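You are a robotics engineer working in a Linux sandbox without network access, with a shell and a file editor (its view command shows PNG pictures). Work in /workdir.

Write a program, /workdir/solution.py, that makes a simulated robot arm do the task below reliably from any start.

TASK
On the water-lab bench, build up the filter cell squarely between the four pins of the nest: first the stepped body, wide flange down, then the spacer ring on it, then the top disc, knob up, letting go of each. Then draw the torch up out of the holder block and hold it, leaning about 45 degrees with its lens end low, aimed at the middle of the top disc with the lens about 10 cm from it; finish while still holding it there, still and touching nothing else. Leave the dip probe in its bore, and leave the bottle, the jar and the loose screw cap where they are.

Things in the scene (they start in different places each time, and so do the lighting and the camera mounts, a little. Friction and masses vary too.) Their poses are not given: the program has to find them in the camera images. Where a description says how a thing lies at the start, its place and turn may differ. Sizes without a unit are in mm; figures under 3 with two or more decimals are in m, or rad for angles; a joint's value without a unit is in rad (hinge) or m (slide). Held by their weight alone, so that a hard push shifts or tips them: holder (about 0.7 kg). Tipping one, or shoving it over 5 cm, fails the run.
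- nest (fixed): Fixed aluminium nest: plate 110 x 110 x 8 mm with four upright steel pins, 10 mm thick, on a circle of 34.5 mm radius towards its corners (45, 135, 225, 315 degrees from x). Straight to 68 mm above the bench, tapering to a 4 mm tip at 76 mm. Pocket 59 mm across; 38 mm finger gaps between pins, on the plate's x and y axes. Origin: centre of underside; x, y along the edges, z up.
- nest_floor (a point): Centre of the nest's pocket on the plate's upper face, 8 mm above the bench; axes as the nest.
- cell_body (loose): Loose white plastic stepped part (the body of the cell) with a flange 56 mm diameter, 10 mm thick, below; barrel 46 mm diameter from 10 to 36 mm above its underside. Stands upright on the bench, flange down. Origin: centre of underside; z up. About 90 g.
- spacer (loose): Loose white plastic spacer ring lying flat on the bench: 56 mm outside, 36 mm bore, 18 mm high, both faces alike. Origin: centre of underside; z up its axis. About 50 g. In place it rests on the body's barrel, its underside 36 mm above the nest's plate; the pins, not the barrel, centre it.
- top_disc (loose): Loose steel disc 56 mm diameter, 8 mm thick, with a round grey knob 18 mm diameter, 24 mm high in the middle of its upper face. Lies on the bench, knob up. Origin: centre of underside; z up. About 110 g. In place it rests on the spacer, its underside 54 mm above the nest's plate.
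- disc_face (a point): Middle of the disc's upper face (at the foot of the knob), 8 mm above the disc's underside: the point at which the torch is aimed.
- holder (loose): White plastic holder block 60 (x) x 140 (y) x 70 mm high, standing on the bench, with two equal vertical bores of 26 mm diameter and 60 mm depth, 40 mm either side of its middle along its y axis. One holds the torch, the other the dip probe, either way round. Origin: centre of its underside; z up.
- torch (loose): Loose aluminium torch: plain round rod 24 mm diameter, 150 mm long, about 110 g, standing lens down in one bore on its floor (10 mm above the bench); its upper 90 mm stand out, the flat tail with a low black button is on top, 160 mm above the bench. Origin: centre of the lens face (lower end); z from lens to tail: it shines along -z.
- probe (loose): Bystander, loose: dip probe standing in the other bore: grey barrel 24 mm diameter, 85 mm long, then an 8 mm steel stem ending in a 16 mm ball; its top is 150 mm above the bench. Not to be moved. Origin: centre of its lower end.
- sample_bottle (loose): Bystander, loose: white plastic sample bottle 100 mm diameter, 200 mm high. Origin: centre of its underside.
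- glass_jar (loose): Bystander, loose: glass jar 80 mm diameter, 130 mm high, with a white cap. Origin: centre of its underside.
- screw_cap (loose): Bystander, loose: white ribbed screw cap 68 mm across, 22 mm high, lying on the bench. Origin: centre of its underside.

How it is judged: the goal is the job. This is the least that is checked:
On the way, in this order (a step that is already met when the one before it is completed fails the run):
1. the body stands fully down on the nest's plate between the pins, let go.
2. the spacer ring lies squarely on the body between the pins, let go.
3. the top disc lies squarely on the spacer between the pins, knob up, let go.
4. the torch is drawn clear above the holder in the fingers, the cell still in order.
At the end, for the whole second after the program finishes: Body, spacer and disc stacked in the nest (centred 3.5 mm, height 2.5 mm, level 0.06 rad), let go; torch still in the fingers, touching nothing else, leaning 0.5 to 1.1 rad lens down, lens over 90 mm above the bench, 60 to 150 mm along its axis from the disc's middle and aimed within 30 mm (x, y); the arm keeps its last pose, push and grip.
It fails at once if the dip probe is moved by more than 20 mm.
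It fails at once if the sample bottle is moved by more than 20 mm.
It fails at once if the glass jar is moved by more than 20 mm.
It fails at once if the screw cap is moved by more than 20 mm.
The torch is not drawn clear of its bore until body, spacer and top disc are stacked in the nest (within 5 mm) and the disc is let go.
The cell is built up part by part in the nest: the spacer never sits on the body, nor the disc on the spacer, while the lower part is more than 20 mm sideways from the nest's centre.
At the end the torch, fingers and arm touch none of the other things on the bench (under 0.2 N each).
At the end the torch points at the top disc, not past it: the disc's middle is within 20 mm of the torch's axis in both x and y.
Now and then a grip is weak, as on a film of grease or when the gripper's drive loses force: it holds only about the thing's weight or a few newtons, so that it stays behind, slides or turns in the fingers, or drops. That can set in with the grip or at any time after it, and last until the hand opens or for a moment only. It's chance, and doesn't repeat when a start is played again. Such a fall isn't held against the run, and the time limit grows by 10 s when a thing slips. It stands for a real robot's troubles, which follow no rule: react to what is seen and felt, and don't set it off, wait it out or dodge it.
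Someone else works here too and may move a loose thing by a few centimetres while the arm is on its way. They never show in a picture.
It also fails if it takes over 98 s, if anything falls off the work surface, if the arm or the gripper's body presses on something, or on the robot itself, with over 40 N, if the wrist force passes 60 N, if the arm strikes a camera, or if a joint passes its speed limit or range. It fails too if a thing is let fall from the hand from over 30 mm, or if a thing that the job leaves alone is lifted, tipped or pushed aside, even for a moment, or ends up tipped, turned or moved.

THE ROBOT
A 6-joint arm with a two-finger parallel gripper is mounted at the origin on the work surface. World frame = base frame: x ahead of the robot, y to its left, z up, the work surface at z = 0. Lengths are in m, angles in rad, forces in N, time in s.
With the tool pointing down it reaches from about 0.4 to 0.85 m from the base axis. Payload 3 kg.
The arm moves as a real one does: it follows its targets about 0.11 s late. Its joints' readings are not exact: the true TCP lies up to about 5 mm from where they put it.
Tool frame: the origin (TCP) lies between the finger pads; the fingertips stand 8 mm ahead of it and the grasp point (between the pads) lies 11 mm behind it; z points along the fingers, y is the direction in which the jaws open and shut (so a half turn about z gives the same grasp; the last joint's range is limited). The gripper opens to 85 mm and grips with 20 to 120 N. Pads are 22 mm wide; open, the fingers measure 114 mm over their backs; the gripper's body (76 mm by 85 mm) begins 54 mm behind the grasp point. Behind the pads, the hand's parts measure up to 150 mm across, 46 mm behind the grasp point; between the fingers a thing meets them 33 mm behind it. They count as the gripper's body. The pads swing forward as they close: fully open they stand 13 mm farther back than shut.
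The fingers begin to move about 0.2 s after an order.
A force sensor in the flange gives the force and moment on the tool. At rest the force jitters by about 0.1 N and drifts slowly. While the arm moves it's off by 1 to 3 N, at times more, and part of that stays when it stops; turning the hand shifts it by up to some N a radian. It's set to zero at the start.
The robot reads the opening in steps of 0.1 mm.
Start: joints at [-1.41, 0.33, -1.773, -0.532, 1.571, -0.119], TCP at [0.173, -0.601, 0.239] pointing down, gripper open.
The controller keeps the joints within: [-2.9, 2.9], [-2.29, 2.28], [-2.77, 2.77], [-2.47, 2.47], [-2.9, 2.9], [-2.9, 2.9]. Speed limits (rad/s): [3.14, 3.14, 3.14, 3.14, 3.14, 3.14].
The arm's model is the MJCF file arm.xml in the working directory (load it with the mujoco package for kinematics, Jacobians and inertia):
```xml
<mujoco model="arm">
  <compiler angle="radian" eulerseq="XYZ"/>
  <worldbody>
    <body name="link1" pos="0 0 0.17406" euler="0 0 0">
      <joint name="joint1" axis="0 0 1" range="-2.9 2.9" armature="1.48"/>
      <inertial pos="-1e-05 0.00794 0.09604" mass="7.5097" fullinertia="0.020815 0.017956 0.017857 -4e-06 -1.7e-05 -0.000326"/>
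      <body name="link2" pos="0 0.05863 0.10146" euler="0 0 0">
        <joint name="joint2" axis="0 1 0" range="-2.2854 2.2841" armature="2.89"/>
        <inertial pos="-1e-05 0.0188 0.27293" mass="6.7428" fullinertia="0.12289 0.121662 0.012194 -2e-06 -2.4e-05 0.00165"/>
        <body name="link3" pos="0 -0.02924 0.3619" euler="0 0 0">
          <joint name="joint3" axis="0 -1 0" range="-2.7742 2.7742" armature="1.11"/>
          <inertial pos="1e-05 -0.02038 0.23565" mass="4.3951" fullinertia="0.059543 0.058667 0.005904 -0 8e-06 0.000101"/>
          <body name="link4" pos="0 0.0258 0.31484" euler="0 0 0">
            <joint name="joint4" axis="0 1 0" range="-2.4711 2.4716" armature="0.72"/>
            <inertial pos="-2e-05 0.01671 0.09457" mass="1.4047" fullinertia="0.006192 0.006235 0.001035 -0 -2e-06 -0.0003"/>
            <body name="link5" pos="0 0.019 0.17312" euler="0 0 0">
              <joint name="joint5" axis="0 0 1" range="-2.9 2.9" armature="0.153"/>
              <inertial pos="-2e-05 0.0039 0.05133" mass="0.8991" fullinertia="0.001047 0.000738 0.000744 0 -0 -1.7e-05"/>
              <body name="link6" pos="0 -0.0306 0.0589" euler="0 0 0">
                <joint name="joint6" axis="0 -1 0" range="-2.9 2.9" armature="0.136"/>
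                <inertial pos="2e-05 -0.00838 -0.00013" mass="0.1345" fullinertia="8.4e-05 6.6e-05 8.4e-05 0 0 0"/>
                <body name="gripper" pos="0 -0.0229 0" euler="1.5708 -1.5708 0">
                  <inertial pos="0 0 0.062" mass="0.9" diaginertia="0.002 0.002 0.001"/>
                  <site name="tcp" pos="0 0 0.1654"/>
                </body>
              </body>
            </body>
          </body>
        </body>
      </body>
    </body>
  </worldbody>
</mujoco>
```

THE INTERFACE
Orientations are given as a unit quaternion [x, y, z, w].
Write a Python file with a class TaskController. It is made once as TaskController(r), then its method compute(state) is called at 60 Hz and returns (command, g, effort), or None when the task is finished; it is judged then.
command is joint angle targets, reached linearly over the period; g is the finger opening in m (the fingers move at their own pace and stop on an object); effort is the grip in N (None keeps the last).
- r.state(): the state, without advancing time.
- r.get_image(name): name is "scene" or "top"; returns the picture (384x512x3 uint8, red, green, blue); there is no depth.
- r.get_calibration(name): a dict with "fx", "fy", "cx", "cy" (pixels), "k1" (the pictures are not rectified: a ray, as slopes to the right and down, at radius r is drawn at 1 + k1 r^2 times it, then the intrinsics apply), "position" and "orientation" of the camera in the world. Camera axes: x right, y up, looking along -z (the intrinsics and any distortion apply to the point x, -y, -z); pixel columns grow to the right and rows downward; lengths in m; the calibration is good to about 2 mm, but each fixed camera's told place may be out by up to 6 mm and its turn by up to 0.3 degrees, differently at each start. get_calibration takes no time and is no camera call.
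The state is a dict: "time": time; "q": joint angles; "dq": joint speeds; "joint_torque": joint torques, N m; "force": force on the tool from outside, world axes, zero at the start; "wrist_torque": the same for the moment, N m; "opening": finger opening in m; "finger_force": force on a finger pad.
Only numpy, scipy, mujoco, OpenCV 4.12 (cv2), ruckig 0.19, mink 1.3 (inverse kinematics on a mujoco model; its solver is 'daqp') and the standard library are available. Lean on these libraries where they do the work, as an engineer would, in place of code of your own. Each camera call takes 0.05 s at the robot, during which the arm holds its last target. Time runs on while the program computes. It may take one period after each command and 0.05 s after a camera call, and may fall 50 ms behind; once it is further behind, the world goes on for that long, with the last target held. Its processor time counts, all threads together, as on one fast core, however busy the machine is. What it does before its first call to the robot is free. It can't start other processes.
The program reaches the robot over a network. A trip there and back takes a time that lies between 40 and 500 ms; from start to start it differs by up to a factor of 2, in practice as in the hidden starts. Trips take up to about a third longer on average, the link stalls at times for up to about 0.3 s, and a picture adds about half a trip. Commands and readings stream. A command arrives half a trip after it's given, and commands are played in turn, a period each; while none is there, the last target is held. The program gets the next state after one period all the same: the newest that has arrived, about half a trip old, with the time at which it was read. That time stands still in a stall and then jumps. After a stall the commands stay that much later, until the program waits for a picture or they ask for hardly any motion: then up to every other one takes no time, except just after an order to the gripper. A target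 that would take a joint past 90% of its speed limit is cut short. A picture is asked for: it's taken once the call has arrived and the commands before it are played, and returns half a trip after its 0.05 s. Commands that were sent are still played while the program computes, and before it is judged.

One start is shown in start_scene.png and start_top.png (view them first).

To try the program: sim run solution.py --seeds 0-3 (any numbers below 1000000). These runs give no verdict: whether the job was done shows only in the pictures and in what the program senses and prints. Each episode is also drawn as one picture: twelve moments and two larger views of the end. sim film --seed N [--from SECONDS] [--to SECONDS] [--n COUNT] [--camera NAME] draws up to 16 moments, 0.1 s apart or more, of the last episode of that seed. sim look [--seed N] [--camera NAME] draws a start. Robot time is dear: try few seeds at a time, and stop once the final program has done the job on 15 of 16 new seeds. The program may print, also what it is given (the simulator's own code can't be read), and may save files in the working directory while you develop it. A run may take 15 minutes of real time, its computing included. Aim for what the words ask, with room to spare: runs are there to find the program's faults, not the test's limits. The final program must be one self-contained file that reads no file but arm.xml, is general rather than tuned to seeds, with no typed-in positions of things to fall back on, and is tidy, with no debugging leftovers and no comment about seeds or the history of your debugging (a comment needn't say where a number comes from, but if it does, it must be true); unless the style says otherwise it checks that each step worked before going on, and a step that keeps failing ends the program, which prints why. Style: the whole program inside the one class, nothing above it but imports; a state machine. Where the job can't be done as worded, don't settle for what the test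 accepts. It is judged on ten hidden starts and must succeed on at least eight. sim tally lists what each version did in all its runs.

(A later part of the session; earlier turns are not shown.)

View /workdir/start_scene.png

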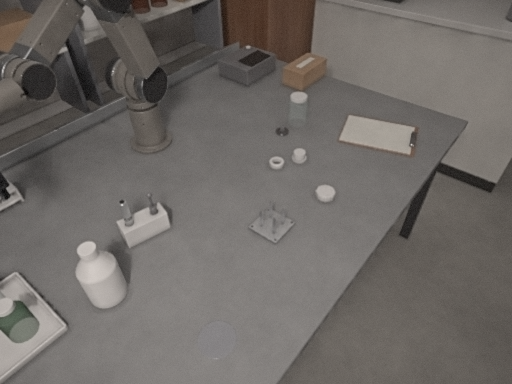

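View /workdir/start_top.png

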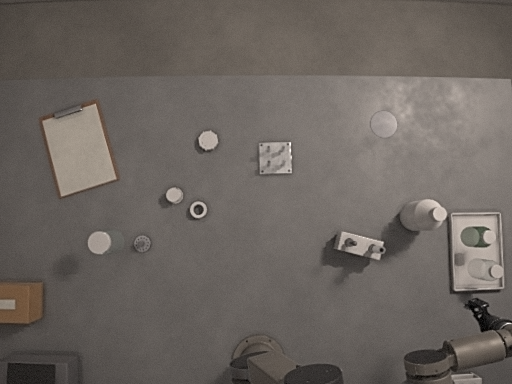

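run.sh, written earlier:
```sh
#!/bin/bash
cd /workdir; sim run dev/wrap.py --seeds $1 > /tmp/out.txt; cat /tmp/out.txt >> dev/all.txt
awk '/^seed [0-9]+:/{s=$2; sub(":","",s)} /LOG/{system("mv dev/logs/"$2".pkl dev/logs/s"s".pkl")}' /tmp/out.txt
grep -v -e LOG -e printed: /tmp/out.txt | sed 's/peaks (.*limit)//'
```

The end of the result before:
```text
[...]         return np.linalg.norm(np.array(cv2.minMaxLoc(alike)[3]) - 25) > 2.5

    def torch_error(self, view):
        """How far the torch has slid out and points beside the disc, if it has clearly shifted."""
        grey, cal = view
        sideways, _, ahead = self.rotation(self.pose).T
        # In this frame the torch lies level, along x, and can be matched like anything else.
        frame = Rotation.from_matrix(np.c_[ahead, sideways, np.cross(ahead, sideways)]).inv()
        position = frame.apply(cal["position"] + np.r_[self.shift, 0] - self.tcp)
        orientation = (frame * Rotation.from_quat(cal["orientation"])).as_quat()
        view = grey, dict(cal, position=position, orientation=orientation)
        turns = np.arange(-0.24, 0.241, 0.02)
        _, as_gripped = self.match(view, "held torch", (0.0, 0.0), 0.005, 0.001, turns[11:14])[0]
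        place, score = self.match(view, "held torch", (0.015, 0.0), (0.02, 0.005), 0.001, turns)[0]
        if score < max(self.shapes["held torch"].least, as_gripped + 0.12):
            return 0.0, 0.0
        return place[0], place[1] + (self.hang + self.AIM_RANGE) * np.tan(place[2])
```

```bash
cd /workdir; grep -A14 "^seed 210: ran" dev/f2.txt; cat > dev/mont.py <<'E'
import cv2,glob,numpy as np
for k,rng in enumerate([range(200,204),range(204,208),range(208,212),range(212,216)]):
    rows=[]
    for s in rng:
        f=sorted(glob.glob(f'pics/film_*_{s}.png'))[-1]
        im=cv2.imread(f)[675:]
        cv2.putText(im,str(s),(10,60),0,1,(0,0,255),2)
        rows.append(im)
    cv2.imwrite(f'dev/m{k}.png',np.vstack(rows))
    print(np.vstack(rows).shape)
E
python dev/mont.py; sed -n 319,590p solution.py
```

View /workdir/pics/film_104_210.png

```text
seed 210: ran (68.43 s, 0.47 s of it while the program computed)
  peaks (forces smoothed over 0.04 s; joint_speed as a share of its limit): {'wrist_N': 20.35, 'joint_speed': 0.51}; upsets: ['cell_body was moved 23 mm at 14.7 s']
  printed:
     12.6 s  the nest is felt [ 0.2 13.5] mm from where seen
     15.2 s  the body seems to have been moved; trying again
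     28.1 s  the body is set down -0.0 mm from the expected height
     29.3 s  the body is let go in the nest
     31.3 s  cannot see the body in the nest; trying again
     32.7 s  the body was felt to seat and is nowhere else
     44.7 s  the spacer is set down +0.3 mm from the expected height
     45.8 s  the spacer is let go in the nest
     55.7 s  the disc is set down +4.9 mm from the expected height
     56.6 s  the disc is let go in the nest
     67.0 s  the cell is built and the torch is aimed
seed 211: ran (64.43 s, 0.32 s of it while the program computed)
(1800, 1200, 3)
(1800, 1200, 3)
(1800, 1200, 3)
(1800, 1200, 3)
            self.report(f"the {name} has caught on a pin")
            contact = yield from self.contact_point()
            aside = self.tcp[:2] - 0.0035 * contact / np.linalg.norm(contact)
            # Far enough up for the arm's joints to break free of their friction.
            clear = self.at_height(self.tcp[2] + 0.025)
            yield from self.move([clear, np.r_[aside, tips + 0.012, clear[3:]]], 0.1)
            yield from self.settle(0.0015)
        return self.retry(f"the {name} does not go down to its seat", "put_back")

    def put_back(self):
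        """Stands a part that sits badly in the fingers on the bench again, to grip it anew."""
        name, grip = self.job, self.GRIPS[self.job]
        yield from self.rise(self.PIN_TOP + self.hang + self.MARGIN, 0.05)
        bench = self.floor() + self.hang
        above = np.r_[self.spot(name), bench + grip.slide + 0.012, self.grip_yaw, 0]
        if (yield from self.travel(above, 0.35, self.lost)):
            return "dropped"
        yield from self.settle(0.002)
        self.tare()
        yield from self.lower(bench - 0.003, 0.010, 4)
        yield from self.open_to(grip.gap)
        return "look"

    def release(self):
        yield from self.open_to(self.GRIPS[self.job].width + 0.014)
        yield from self.rise(self.PIN_TOP + 0.042, 0.15)
        self.unchecked = True
        return self.placed("is let go in the nest")

    def draw(self):
        """Pulls the torch straight up: slowly out of its bore, then clear of the probe."""
        over_probe = self.BULK["probe"][0][2] + self.GRIPS["torch"].slide + self.MARGIN
        for lens, speed in ((0.075, 0.05), (over_probe, 0.25)):
            if (yield from self.move([self.at_height(lens + self.hang)], speed, self.lost)):
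                return "dropped"
        return "aim"

    def aim(self):
        """Holds the torch to the disc, and makes up for it if it has shifted in the fingers."""
        goal = self.aiming_pose()
        over = np.r_[goal[:2], max(self.pose[2], goal[2] + 0.05), goal[3:]]
        if (yield from self.move([over, goal], 0.3, self.lost)):
            return "dropped"
        yield from self.settle(0.002)
        slide, miss = self.torch_error(self.picture("top"))
        if slide or miss:
            self.report(f"the torch has slid {slide * 1000:.0f} mm and aims {miss * 1000:.0f} mm off")
            sideways, _, ahead = self.rotation(goal).T
            goal[:3] -= slide * ahead + miss * sideways
            yield from self.move([goal], 0.1, self.lost)
        yield from self.settle(0.001)
        yield from self.wait(0.2)
        if self.lost():
            return "dropped"
        self.report("the cell is built and the torch is aimed")
        return "done"

    def dropped(self):
        name = self.job
        if name != "torch":
            # It flies on a little, though not as far as the hand.
            self.places[name][:2] = 0.7 * self.last_held[:2] + 0.3 * self.pose[:2] - self.shift
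        top = max(self.BULK[name][-1][2], self.PIN_TOP)
        yield from self.rise(max(self.pose[2], top + 0.042), 0.15)
        return self.retry(f"the {name} has slipped from the fingers", "look")

    # ------------------------------------------------------------------ touch

    def tare(self):
        self.zero = np.array(self.wrenches)[-8:].mean(axis=0)

    @property
    def load(self):
        """Force and moment on the tool since the last tare."""
        return (self.wrenches[-1] + self.wrenches[-2]) / 2 - self.zero

    def bumped(self):
        return self.load[2] > 7

    def holding(self):
        return abs(self.state["opening"] - self.GRIPS[self.job].width) < 0.005

    def lost(self):
        return not self.holding()

    def slack(self):
        return self.state["finger_force"] < 0.7 * self.EFFORT

    def contact_point(self):
        """Where the hand or its load has just been stopped from below, sideways from the TCP."""
        free = np.array(self.wrenches)[:12].mean(axis=0)
        yield from self.wait(0.2)
        fx, fy, fz, mx, my, _ = np.array(self.wrenches)[-8:].mean(axis=0) - free
        depth = self.SENSOR + self.hang
        return np.array([-depth * fx - my, mx - depth * fy]) / max(fz, 1.0)

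    def open_to(self, gap):
        self.gap = gap
        yield from self.wait(1.5, lambda: self.state["opening"] > gap - 0.005)

    def pinch(self, across):
        """Closes slowly until a finger meets a pin; returns the middle of the pair, or None."""
        def touching():
            return self.state["finger_force"] > 0.2

        for _ in range(round(7 / self.DT)):
            if touching() or self.state["opening"] < self.PIN_SPAN - 0.002:
                break
            if self.state["finger_force"] < 0.05:
                self.tare()
            self.gap = max(self.gap - 0.006 * self.DT, self.state["opening"] - 0.0025)
            yield
        self.gap, middle = self.OPEN, None
        if touching():
            # The fingers obey late and press on for a moment, which shows which one touched.
            yield from self.wait(0.2, lambda: self.state["finger_force"] > 1.5)
            spare = (self.state["opening"] - self.PIN_SPAN) / 2
            middle = self.tcp[:2] + np.sign(self.load[:2] @ across) * spare * across
        yield from self.wait(1.0, lambda: self.state["opening"] > 0.075 and not touching())
        return middle

    def lower(self, z, speed, limit):
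        """Goes down to z, giving way sideways; True if `limit` newtons from below stop it."""
        pressed = 0
        for _ in range(round((3 + 2 * (self.pose[2] - z) / speed) / self.DT)):
            if self.lost():
                break
            side, up = self.load[:2], self.load[2]
            size = np.linalg.norm(side)
            # Targets lead the arm only a little: its joints stick, and the link may stall.
            lead = self.pose[:3] - self.tcp
            if size > 3 and lead[:2] @ side / size < min(0.0002 * size, 0.005):
                self.pose[:2] += side / size * 0.005 * self.DT
            pressed = pressed + 1 if up > limit + min(0.6 * size, 10) else 0
            if pressed:
                self.pose[2] = max(self.pose[2], self.tcp[2] - 0.0003)
                if pressed > 4:
                    break
            elif size < 25 and -lead[2] < 0.0008 + 0.22 * speed:
                self.pose[2] = max(self.pose[2] - speed * self.DT, z)
                if self.pose[2] == z:
                    return False
            yield
        return True

    # ------------------------------------------------------------------ motion

    def kinematics(self, q):
        self.data.qpos[:] = q
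        mujoco.mj_kinematics(self.model, self.data)
        return self.data

    def solve(self, pose, q, rounds):
        turn = mink.SO3.from_matrix(self.rotation(pose))
        self.task.set_target(mink.SE3.from_rotation_and_translation(turn, np.array(pose[:3])))
        self.config.update(q)
        for _ in range(rounds):
            step = mink.solve_ik(self.config, [self.task], 1.0, "daqp", 1e-4, limits=self.limits)
            self.config.integrate_inplace(step, 1.0)
        return self.config.q

    @staticmethod
    def rotation(pose):
        return Rotation.from_euler("ZX", [pose[3], np.pi + pose[4]]).as_matrix()

    @staticmethod
    def axes(yaw):
        return np.array([[np.cos(yaw), np.sin(yaw)], [-np.sin(yaw), np.cos(yaw)]])

    @staticmethod
    def bearing(xy):
        return np.arctan2(xy[1], xy[0])

    def to_polar(self, pose):
        return np.r_[np.linalg.norm(pose[:2]), self.bearing(pose), pose[2:]]

    def from_polar(self, polar):
        return np.r_[polar[0] * self.axes(polar[1])[0], polar[2:]]

    def at_height(self, z):
        return np.r_[self.pose[:2], z, self.pose[3:]]

    def wait(self, seconds, until=lambda: False):
        for _ in range(round(seconds / self.DT)):
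            if until():
                return
            yield

    def settle(self, tolerance):
        yield from self.wait(1.5, lambda: np.linalg.norm(self.tcp - self.pose[:3]) < tolerance)

    def move(self, poses, speed=0.45, stop=lambda: False):
        """Goes through the poses in arcs about the base, with rounded corners; True if stopped."""
        corners = np.array([self.to_polar(pose) for pose in (self.pose, *poses)])
        legs, start, end = [], 0.0, 0.0
        for leg in np.diff(corners, axis=0):
            length = np.linalg.norm(leg[:3] * [1, corners[:, 0].max(), 1]) + 1e-6
            angle = abs(leg[3] - leg[1]) + abs(leg[4]) + 1e-6
            if length < 1e-4 and angle < 1e-3:
                continue
            limits, profile = ruckig.InputParameter(1), ruckig.Trajectory(1)
            limits.target_position = [1.0]
            limits.max_velocity = [min(speed / length, 1.6 / angle)]
            limits.max_acceleration = [min(1.4 / length, 5.0 / angle)]
            limits.max_jerk = [8 * limits.max_acceleration[0]]
            self.profiler.calculate(limits, profile)
            legs.append((start, leg, profile))
            end = max(end, start + profile.duration)
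            start = max(start, end - 0.2)
        clock, rate, stopped = 0.0, 1.0, False
        while clock < end and rate > 0:
            stopped = stopped or stop()
            rate -= stopped * self.DT * 1.5 / speed
            clock += max(rate, 0) * self.DT
            self.pose = self.from_polar(corners[0] + sum(
                leg * profile.at_time(np.clip(clock - t, 0, profile.duration))[0][0]
                for t, leg, profile in legs))
            yield
        return stopped

    def rise(self, z, speed=0.3):
        yield from self.move([self.at_height(z)], speed)

    def travel(self, goal, speed=0.45, stop=lambda: False):
        """Goes up, across over whatever lies on the way, and down to the goal."""
        z = self.top_between(self.pose, goal) + self.hang + self.MARGIN
        z = max(z, min(self.pose[2], goal[2]))
        over = np.r_[goal[:2], max(z, goal[2]), goal[3:]]
        return (yield from self.move([self.at_height(max(z, self.pose[2])), over, goal], speed, stop))

    # ------------------------------------------------------------------ planning

    def spot(self, name):
        return self.places[name][:2] + self.shift

    def floor(self):
        """What the next thing stands on: the bench or, after a fall, the nest's plate."""
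        return self.PLATE if np.linalg.norm(self.spot(self.job) - self.spot("nest")) < 0.08 else 0.0

    def obstacles(self, without=None):
        """Rows of x, y, radius, top."""
        rows = [[*(self.spot(name) + y * self.axes(place[2])[1]), radius, top]
                for name, place in self.places.items() if name != without
                for y, radius, top in self.BULK[name]]
        if "disc" in self.stacked:
            rows.append([*self.spot("nest"), 0.009, self.DISC_FACE + 0.024])
        return np.array(rows)

    def top_between(self, a, b):
        """The height that the fingertips must clear on the way from a to b."""
        radius, angle = np.linspace(self.to_polar(a[:2]), self.to_polar(b[:2]), 40).T
        way = np.c_[radius * np.cos(angle), radius * np.sin(angle)]
        things = self.obstacles()
        distance = np.linalg.norm(way[:, None] - things[:, :2], axis=2).min(axis=0) - things[:, 2]
        under_fingers = things[distance < 0.07, 3].max(initial=0.0)
        under_knuckles = things[distance < 0.10, 3].max(initial=0.0) - 0.03
        return max(under_fingers, under_knuckles)

    def turns_of(self, yaw, step, xy):
        """The yaws, whole steps from the given one, that the last joint can reach at xy."""
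        yaws = yaw + step * np.arange(-round(7 / step), round(7 / step))
        return yaws[np.abs(yaws - self.bearing(xy)) < 2.4]

    def room(self, pose, gap, without):
        """Least distance between the hand, taken as a set of balls, and the things."""
        balls = [(0, 0, -0.10, 0.052)]
        for side in (-1, 1):
            balls += [(0, side * (gap / 2 + 0.005), z, 0.016) for z in (-0.004, -0.025)]
            balls += [(0, side * (gap / 4 + 0.032), -0.060, 0.024)]
        balls, things = np.array(balls), self.obstacles(without)
        centres = pose[:3] + balls[:, :3] @ self.rotation(pose).T
        beside = np.linalg.norm(centres[:, None, :2] - things[:, :2], axis=2) - things[:, 2]
```

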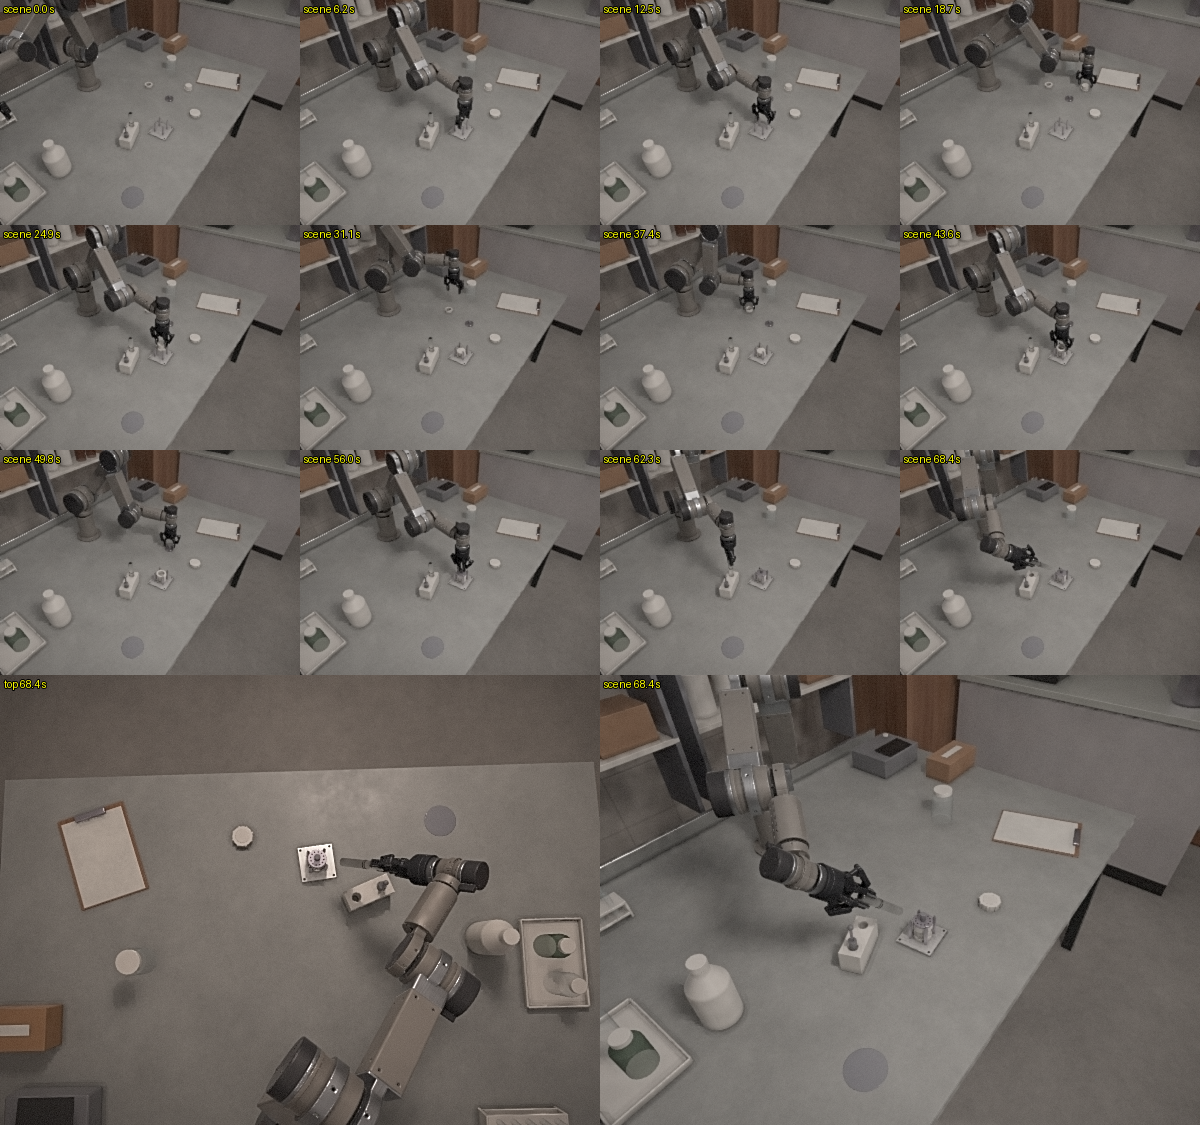

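```bash
cd /workdir; sim film --seed 210 --from 68.3 --to 68.4 --n 1 --camera scene; sim film --seed 203 --from 60 --n 1 --camera scene; ls -t pics | head -3
```

View /workdir/dev/m0.png

View /workdir/dev/m1.png

View /workdir/dev/m2.png

View /workdir/dev/m3.png

```text
picture: /workdir/pics/part_0_210.png
picture: /workdir/pics/part_1_203.png
part_1_203.png
part_0_210.png
film_104_215.png
```

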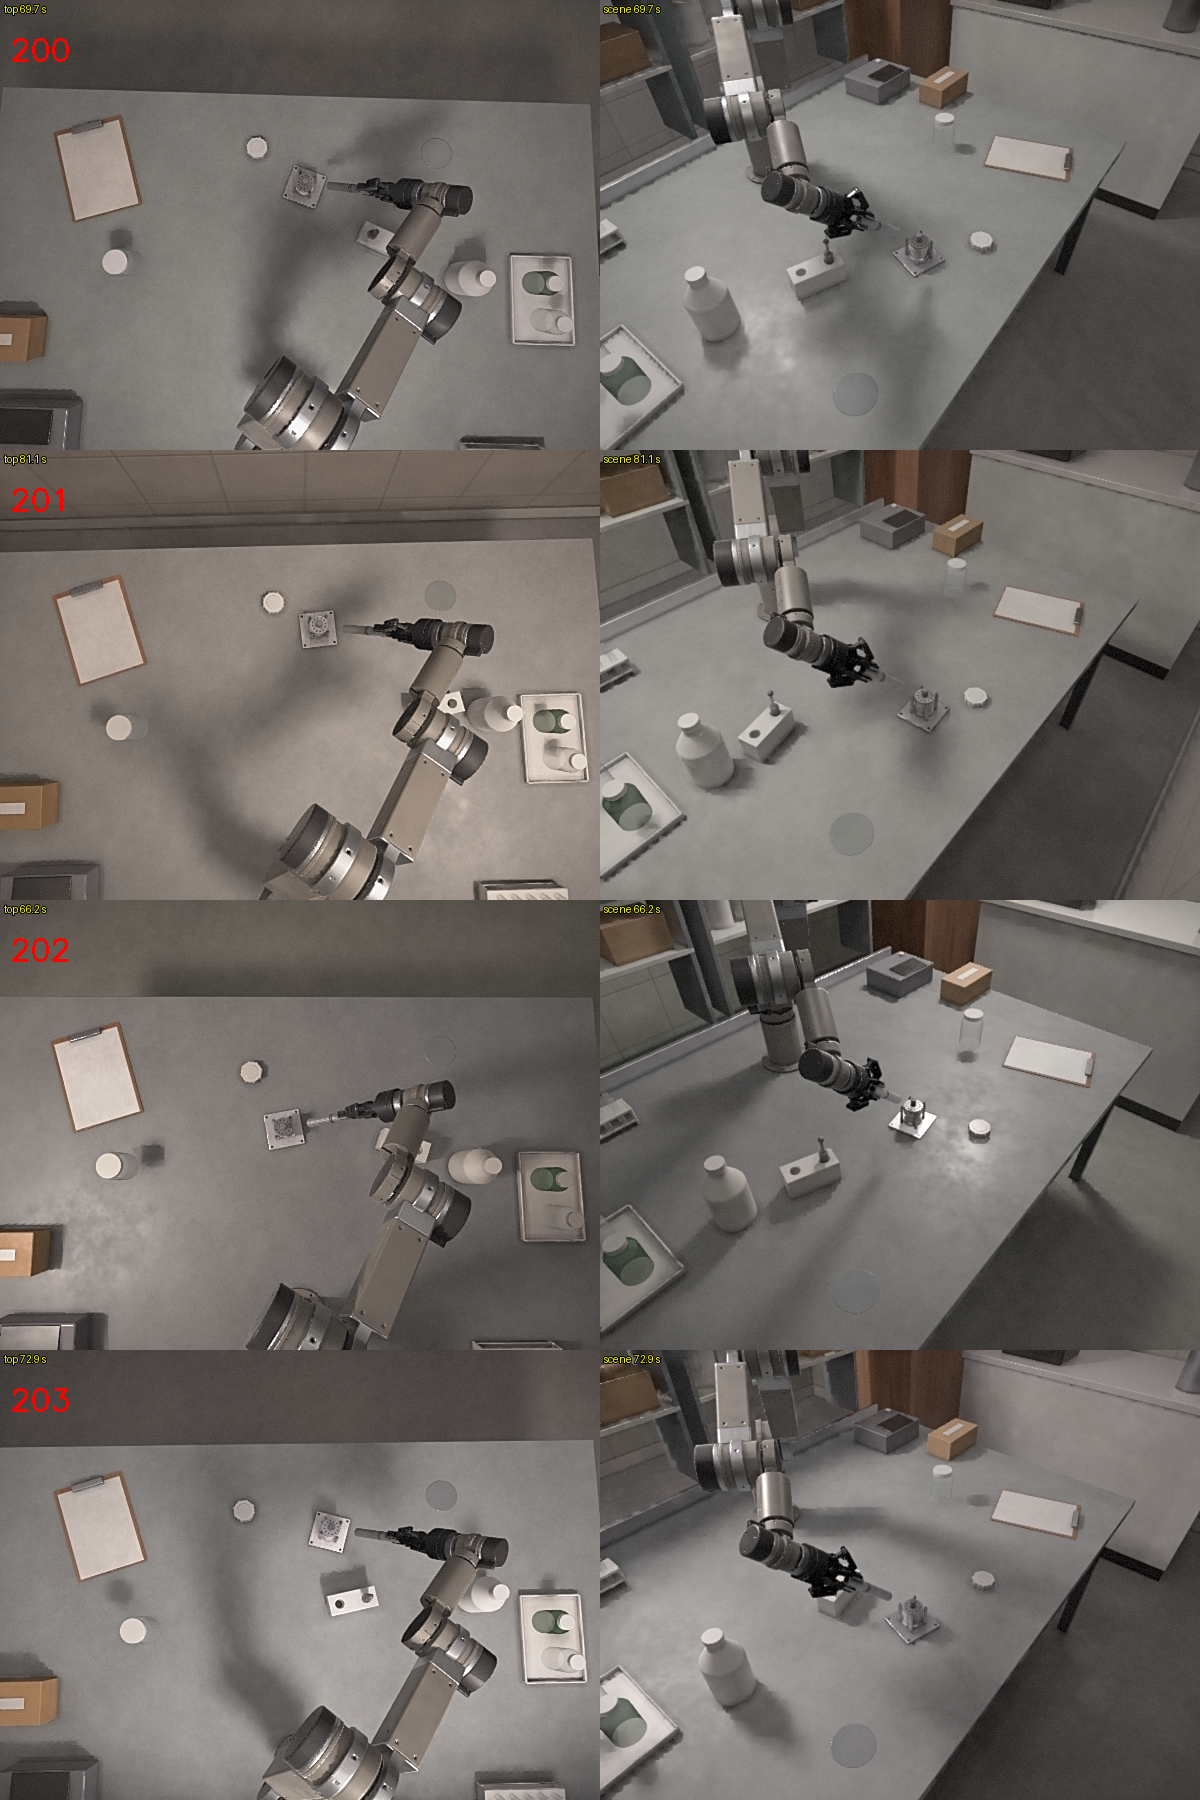

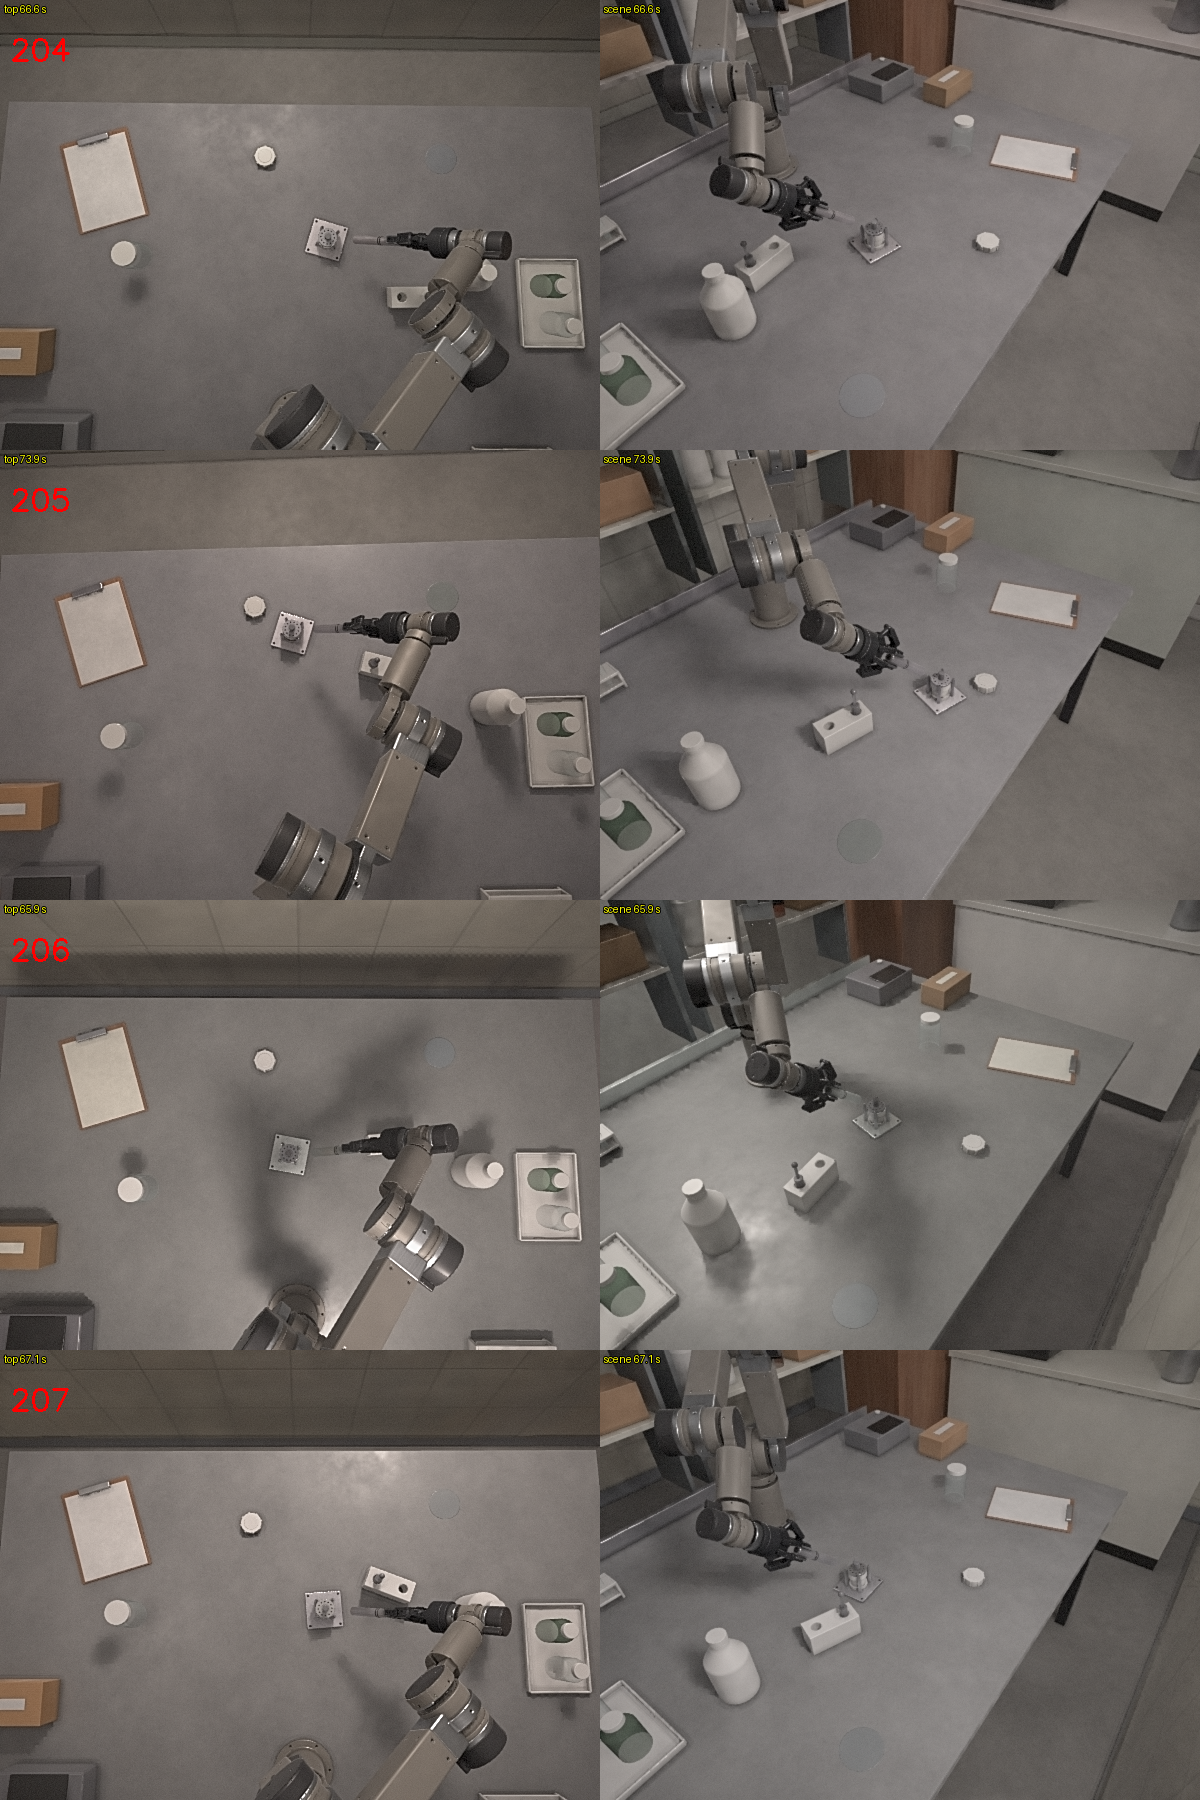

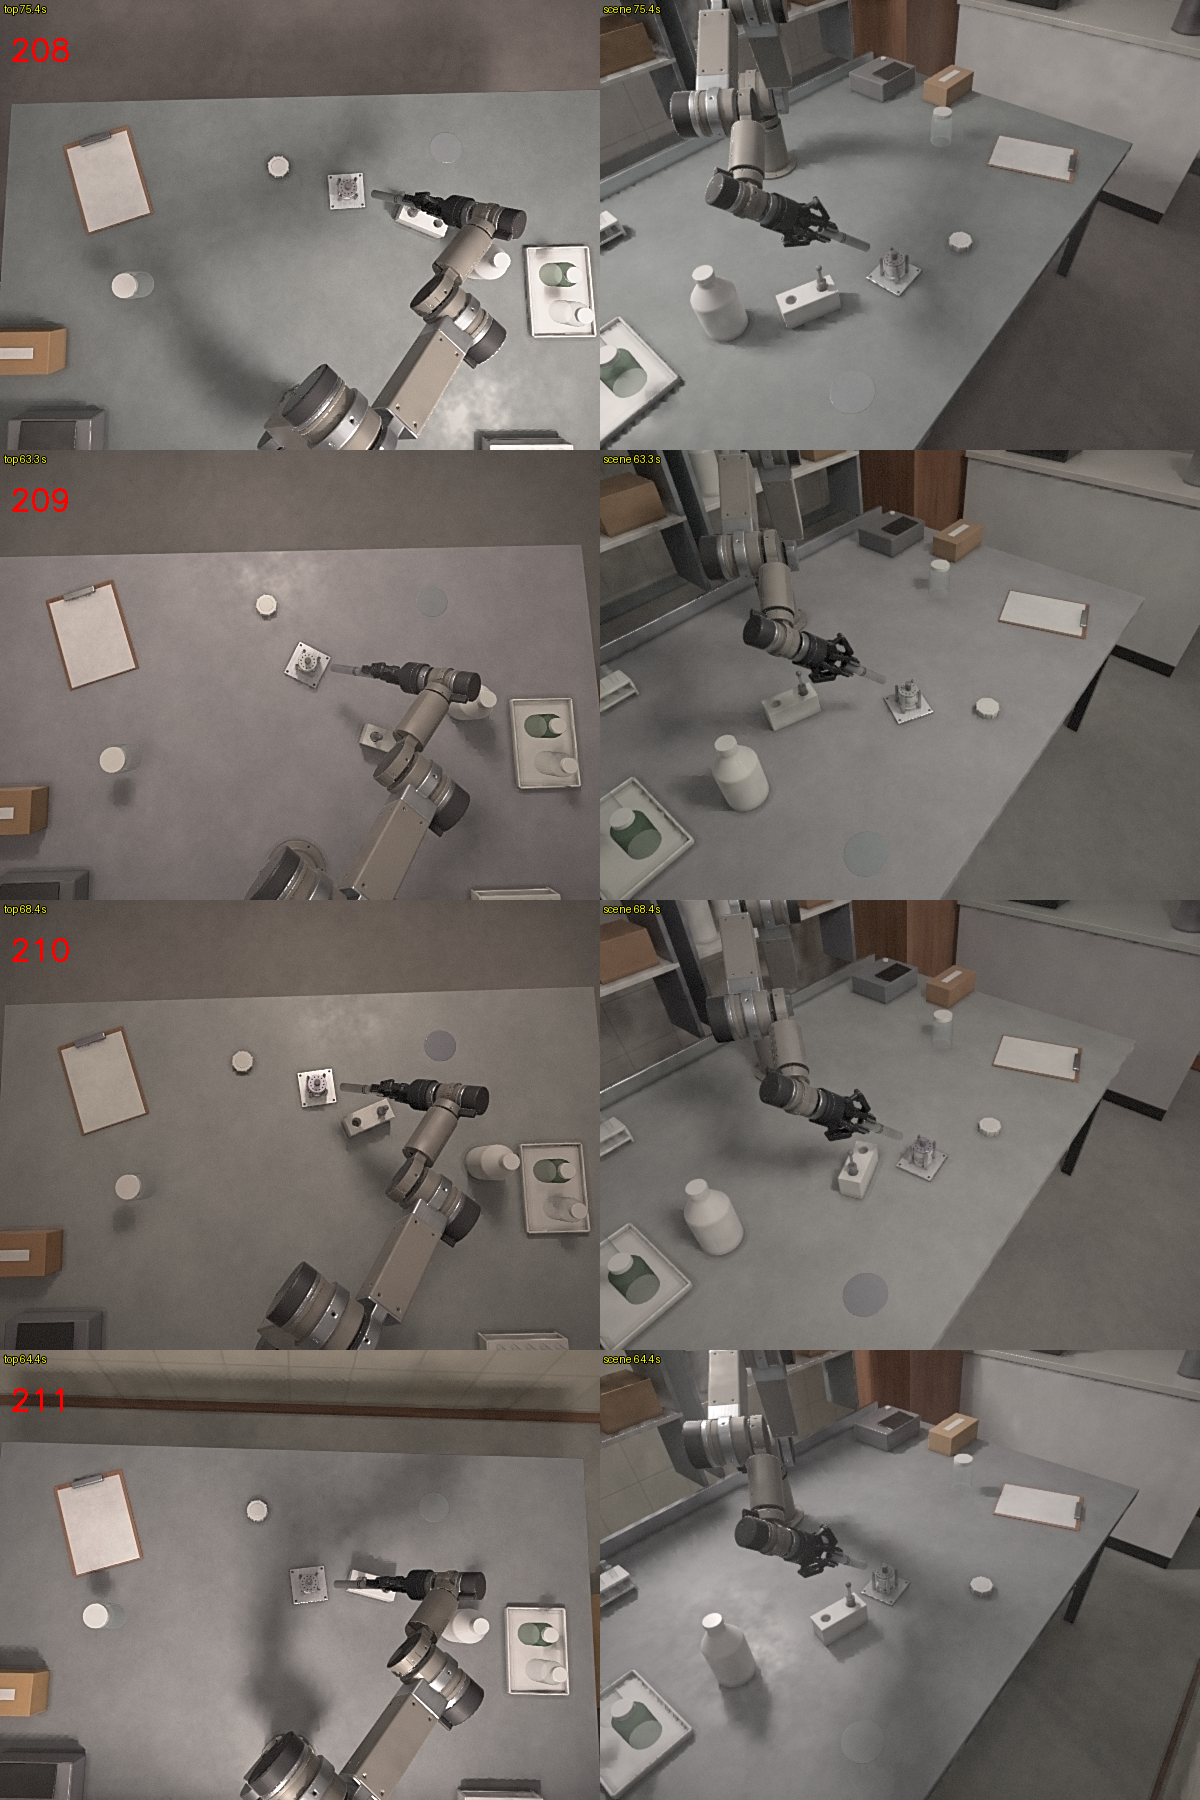

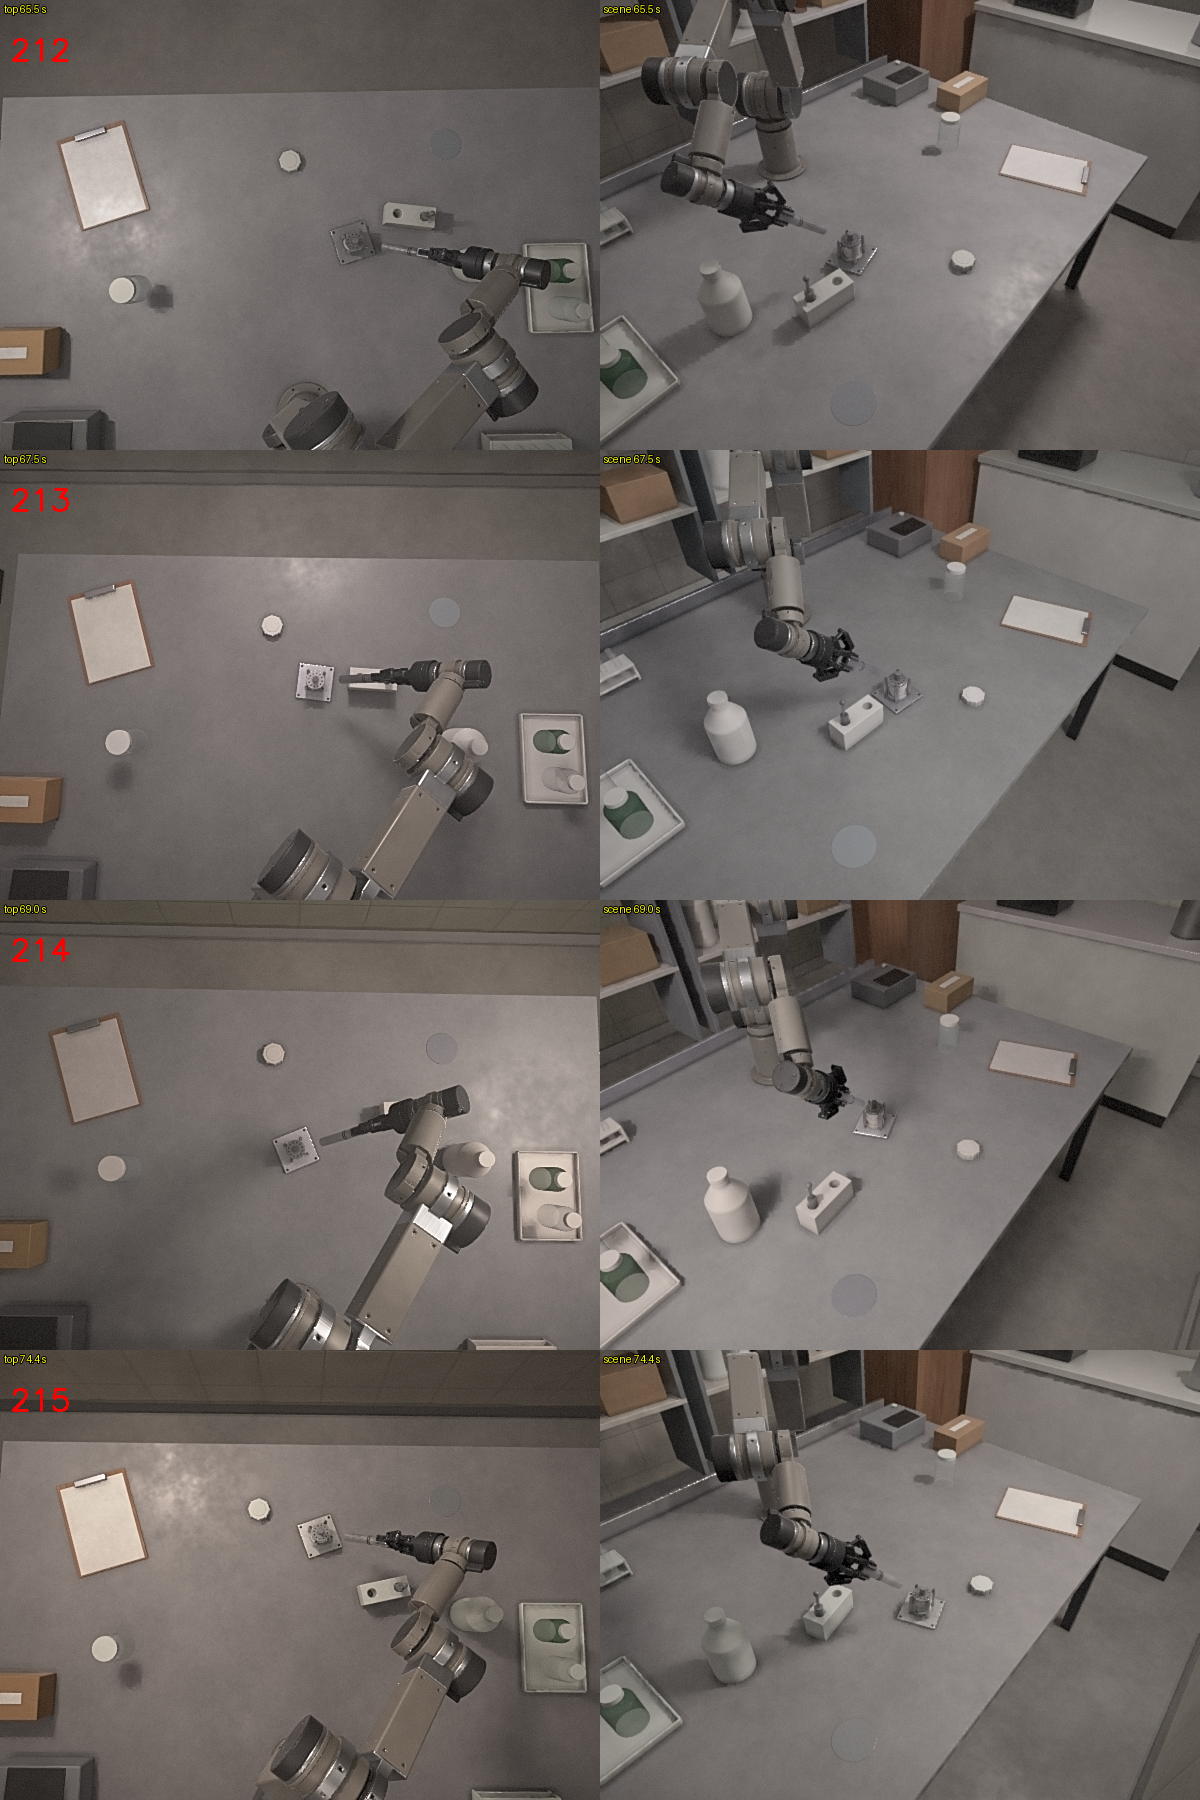

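```bash
cd /workdir; cat > dev/zoom.py <<'E'
import cv2,glob,numpy as np
P={203:((329,182),(913,268)),210:((317,188),(922,255)),209:((307,215),(908,250)),215:((320,186),(921,255))}
cols=[]
for s,ps in P.items():
    im=cv2.imread(sorted(glob.glob(f'pics/film_*_{s}.png'))[-1])[675:]
    c=np.vstack([cv2.resize(im[y-32:y+32,x-32:x+32],None,fx=6,fy=6,interpolation=cv2.INTER_CUBIC) for x,y in ps])
    c=cv2.normalize(c,None,0,255,cv2.NORM_MINMAX)
    cv2.putText(c,str(s),(10,30),0,1,(0,0,255),2);cols.append(c)
cv2.imwrite('dev/z.png',np.hstack(cols))
E
python dev/zoom.py; sim tally | tail -8; grep -h "set down" dev/f1.txt dev/f2.txt | grep -o "[+-][0-9.]* mm" | sort -g | uniq -c; grep -h -e "^seed.*ran" -e trying -e upsets -e slid dev/f1.txt | sed 's/peaks (.*limit)//'
```

View /workdir/dev/z.png

```text
version 4, dev/exp1.py: 1 runs, on seeds 1; peak wrist force 50 N, highest fall 0 mm, largest shift of a thing to be left alone 0 mm
version 5, dev/wrap.py: 10 runs, on seeds 0-1,3-10; peak wrist force 51 N, highest fall 0 mm, largest shift of a thing to be left alone 3 mm
version 6, dev/fric.py: 1 runs, on seeds 2; peak wrist force 49 N, highest fall 0 mm, largest shift of a thing to be left alone 1 mm
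version 7, dev/wrap.py: 8 runs, on seeds 10-17; peak wrist force 41 N, highest fall 0 mm, largest shift of a thing to be left alone 2 mm
version 8, dev/cap.py: 36 runs, on seeds 100-135; peak wrist force 0 N, highest fall 0 mm, largest shift of a thing to be left alone 0 mm
version 9, dev/drop.py: 3 runs, on seeds 20-22; peak wrist force 41 N, highest fall 80 mm, largest shift of a thing to be left alone 2 mm
version 10, dev/off.py: 4 runs, on seeds 23-24; peak wrist force 42 N, highest fall 4 mm, largest shift of a thing to be left alone 1 mm
version 11, solution.py as it stands: 16 runs, on seeds 200-215; peak wrist force 43 N, highest fall 0 mm, largest shift of a thing to be left alone 3 mm
      1 -0.1 mm
     10 +0.0 mm
      8 -0.0 mm
     23 +0.1 mm
      3 +0.2 mm
      1 +0.3 mm
      1 +2.1 mm
      1 +4.9 mm
seed 200: ran (69.65 s, 0.35 s of it while the program computed)
     61.7 s  the torch is not firmly held; trying again
seed 201: ran (81.12 s, 0.57 s of it while the program computed)
     27.0 s  the body is not firmly held; trying again
     58.6 s  the disc is not firmly held; trying again
seed 202: ran (66.2 s, 0.45 s of it while the program computed)
seed 203: ran (72.88 s, 0.42 s of it while the program computed)
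  : {'wrist_N': 20.27, 'joint_speed': 0.51}; upsets: ['cell_body was moved 23 mm at 17.8 s']
     18.3 s  the body seems to have been moved; trying again
seed 204: ran (66.63 s, 0.55 s of it while the program computed)
     59.0 s  the torch is not firmly held; trying again
seed 205: ran (73.93 s, 0.28 s of it while the program computed)
  : {'wrist_N': 42.57, 'joint_speed': 0.51}; upsets: ['cell_body was moved 21 mm at 19.2 s']
seed 206: ran (65.89 s, 0.67 s of it while the program computed)
  : {'wrist_N': 20.76, 'joint_speed': 0.52}; upsets: ['cell_body was moved 22 mm at 3.7 s']
seed 207: ran (67.09 s, 0.45 s of it while the program computed)
  : {'wrist_N': 22.16, 'joint_speed': 0.51}; upsets: ['cell_body was moved 16 mm at 3.2 s']
```

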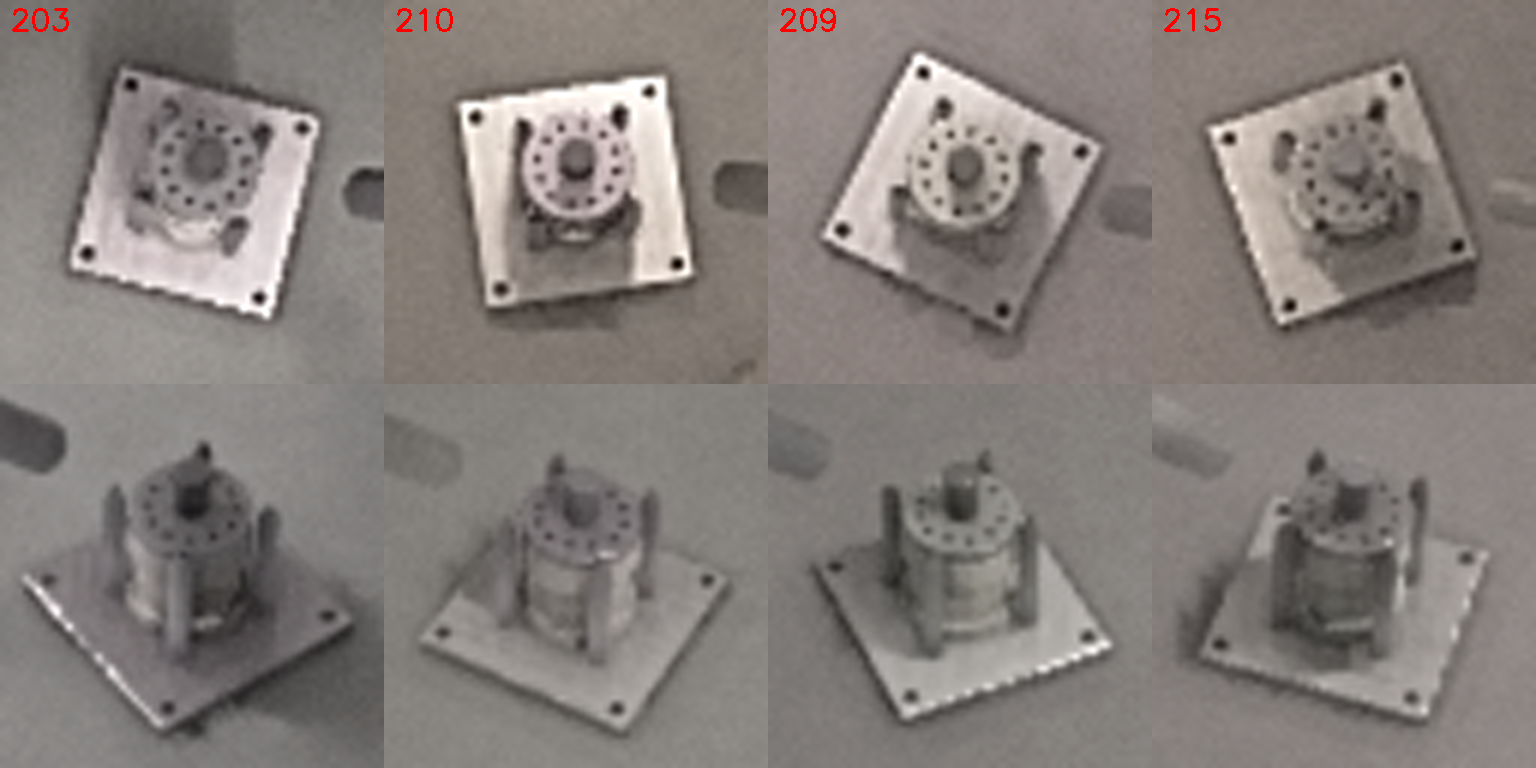

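```bash
cd /workdir; sim tally; sim tally --help 2>&1 | head; cat dev/wrap.py; cat dev/run.sh; ls dev/logs | head -80; cat dev/seg.py
```

```text
version 1, dev/cap.py: 4 runs, on seeds 0-3; peak wrist force 0 N, highest fall 0 mm, largest shift of a thing to be left alone 0 mm
version 2, dev/cap.py: 20 runs, on seeds 4-23; peak wrist force 0 N, highest fall 0 mm, largest shift of a thing to be left alone 0 mm
version 3, dev/exp1.py: 1 runs, on seeds 1; peak wrist force 61 N, highest fall 0 mm, largest shift of a thing to be left alone 0 mm
version 4, dev/exp1.py: 1 runs, on seeds 1; peak wrist force 50 N, highest fall 0 mm, largest shift of a thing to be left alone 0 mm
version 5, dev/wrap.py: 10 runs, on seeds 0-1,3-10; peak wrist force 51 N, highest fall 0 mm, largest shift of a thing to be left alone 3 mm
version 6, dev/fric.py: 1 runs, on seeds 2; peak wrist force 49 N, highest fall 0 mm, largest shift of a thing to be left alone 1 mm
version 7, dev/wrap.py: 8 runs, on seeds 10-17; peak wrist force 41 N, highest fall 0 mm, largest shift of a thing to be left alone 2 mm
version 8, dev/cap.py: 36 runs, on seeds 100-135; peak wrist force 0 N, highest fall 0 mm, largest shift of a thing to be left alone 0 mm
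version 9, dev/drop.py: 3 runs, on seeds 20-22; peak wrist force 41 N, highest fall 80 mm, largest shift of a thing to be left alone 2 mm
version 10, dev/off.py: 4 runs, on seeds 23-24; peak wrist force 42 N, highest fall 4 mm, largest shift of a thing to be left alone 1 mm
version 11, solution.py as it stands: 16 runs, on seeds 200-215; peak wrist force 43 N, highest fall 0 mm, largest shift of a thing to be left alone 3 mm
usage: sim tally [-h] [program]

positional arguments:
  program

options:
  -h, --help  show this help message and exit
import pickle, time, numpy as np
exec(open('/workdir/solution.py').read())
Base=TaskController
class TaskController(Base):
    def __init__(s,r):
        super().__init__(r); s.id='%06d'%(time.time_ns()//1000%1000000); print('LOG',s.id)
        s.f=open('/workdir/dev/logs/%s.pkl'%s.id,'wb'); s.trace=''
    def compute(s,st):
        out=super().compute(st)
        pickle.dump(dict(st,tag=s.phase,job=s.JOBS[min(len(s.stacked),3)],cmd=s.pose.copy(),tcp=s.tcp,g=s.gap,zero=s.zero,hang=s.hang),s.f); s.f.flush()
        return out
    def picture(s,cam):
        im=s.r.get_image(cam); cal=s.r.get_calibration(cam)
        pickle.dump(dict(tag='pic',phase=s.phase,job=s.job,time=s.state['time'],cam=cam,im=im,cal=cal,places={k:v.copy() for k,v in s.places.items()},shift=s.shift.copy(),cmd=s.pose.copy(),hang=s.hang,q=s.state['q']),s.f)
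        return im.astype(np.float32).mean(axis=2),cal
    def report(s,t):
        if 'is let go' not in t and not ('set down' in t and abs(float(t.split()[5]))<.7): super().report(t)
#!/bin/bash
cd /workdir; sim run ${2:-dev/wrap.py} --seeds $1 > /tmp/out.txt; cat /tmp/out.txt >> dev/all.txt
awk '/^seed [0-9]+:/{s=$2; sub(":","",s)} /LOG/{system("mv dev/logs/"$2".pkl dev/logs/s"s".pkl")}' /tmp/out.txt
grep -v -e LOG -e printed: /tmp/out.txt | sed 's/peaks (.*limit)//'
s0.pkl
s1.pkl
s10.pkl
s11.pkl
s12.pkl
s13.pkl
s14.pkl
s15.pkl
s16.pkl
s17.pkl
s2.pkl
s20.pkl
s21.pkl
s22.pkl
s23.pkl
s24.pkl
s3.pkl
s4.pkl
s5.pkl
s6.pkl
s7.pkl
s8.pkl
s9.pkl
from common import *; import sys
L=[l for l in load(f'/workdir/dev/logs/s{sys.argv[1]}.pkl') if l['tag']!='pic']; a,b,st=map(float,sys.argv[2:5])
for l in [l for l in L if a<=l['time']<=b][::int(st)]:
    print(l['tag'][:6],'%.2f'%l['time'],'cmd',l['cmd'][:3]*1e3,'%.2f'%l['cmd'][3],'err',(l['tcp']-l['cmd'][:3])*1e3,'F',(l['force']-l['zero'][:3]).round(1),'M',l['wrist_torque']-l['zero'][3:],'g %.1f o %.1f ff %.1f'%(l['g']*1e3,l['opening']*1e3,l['finger_force']))
```

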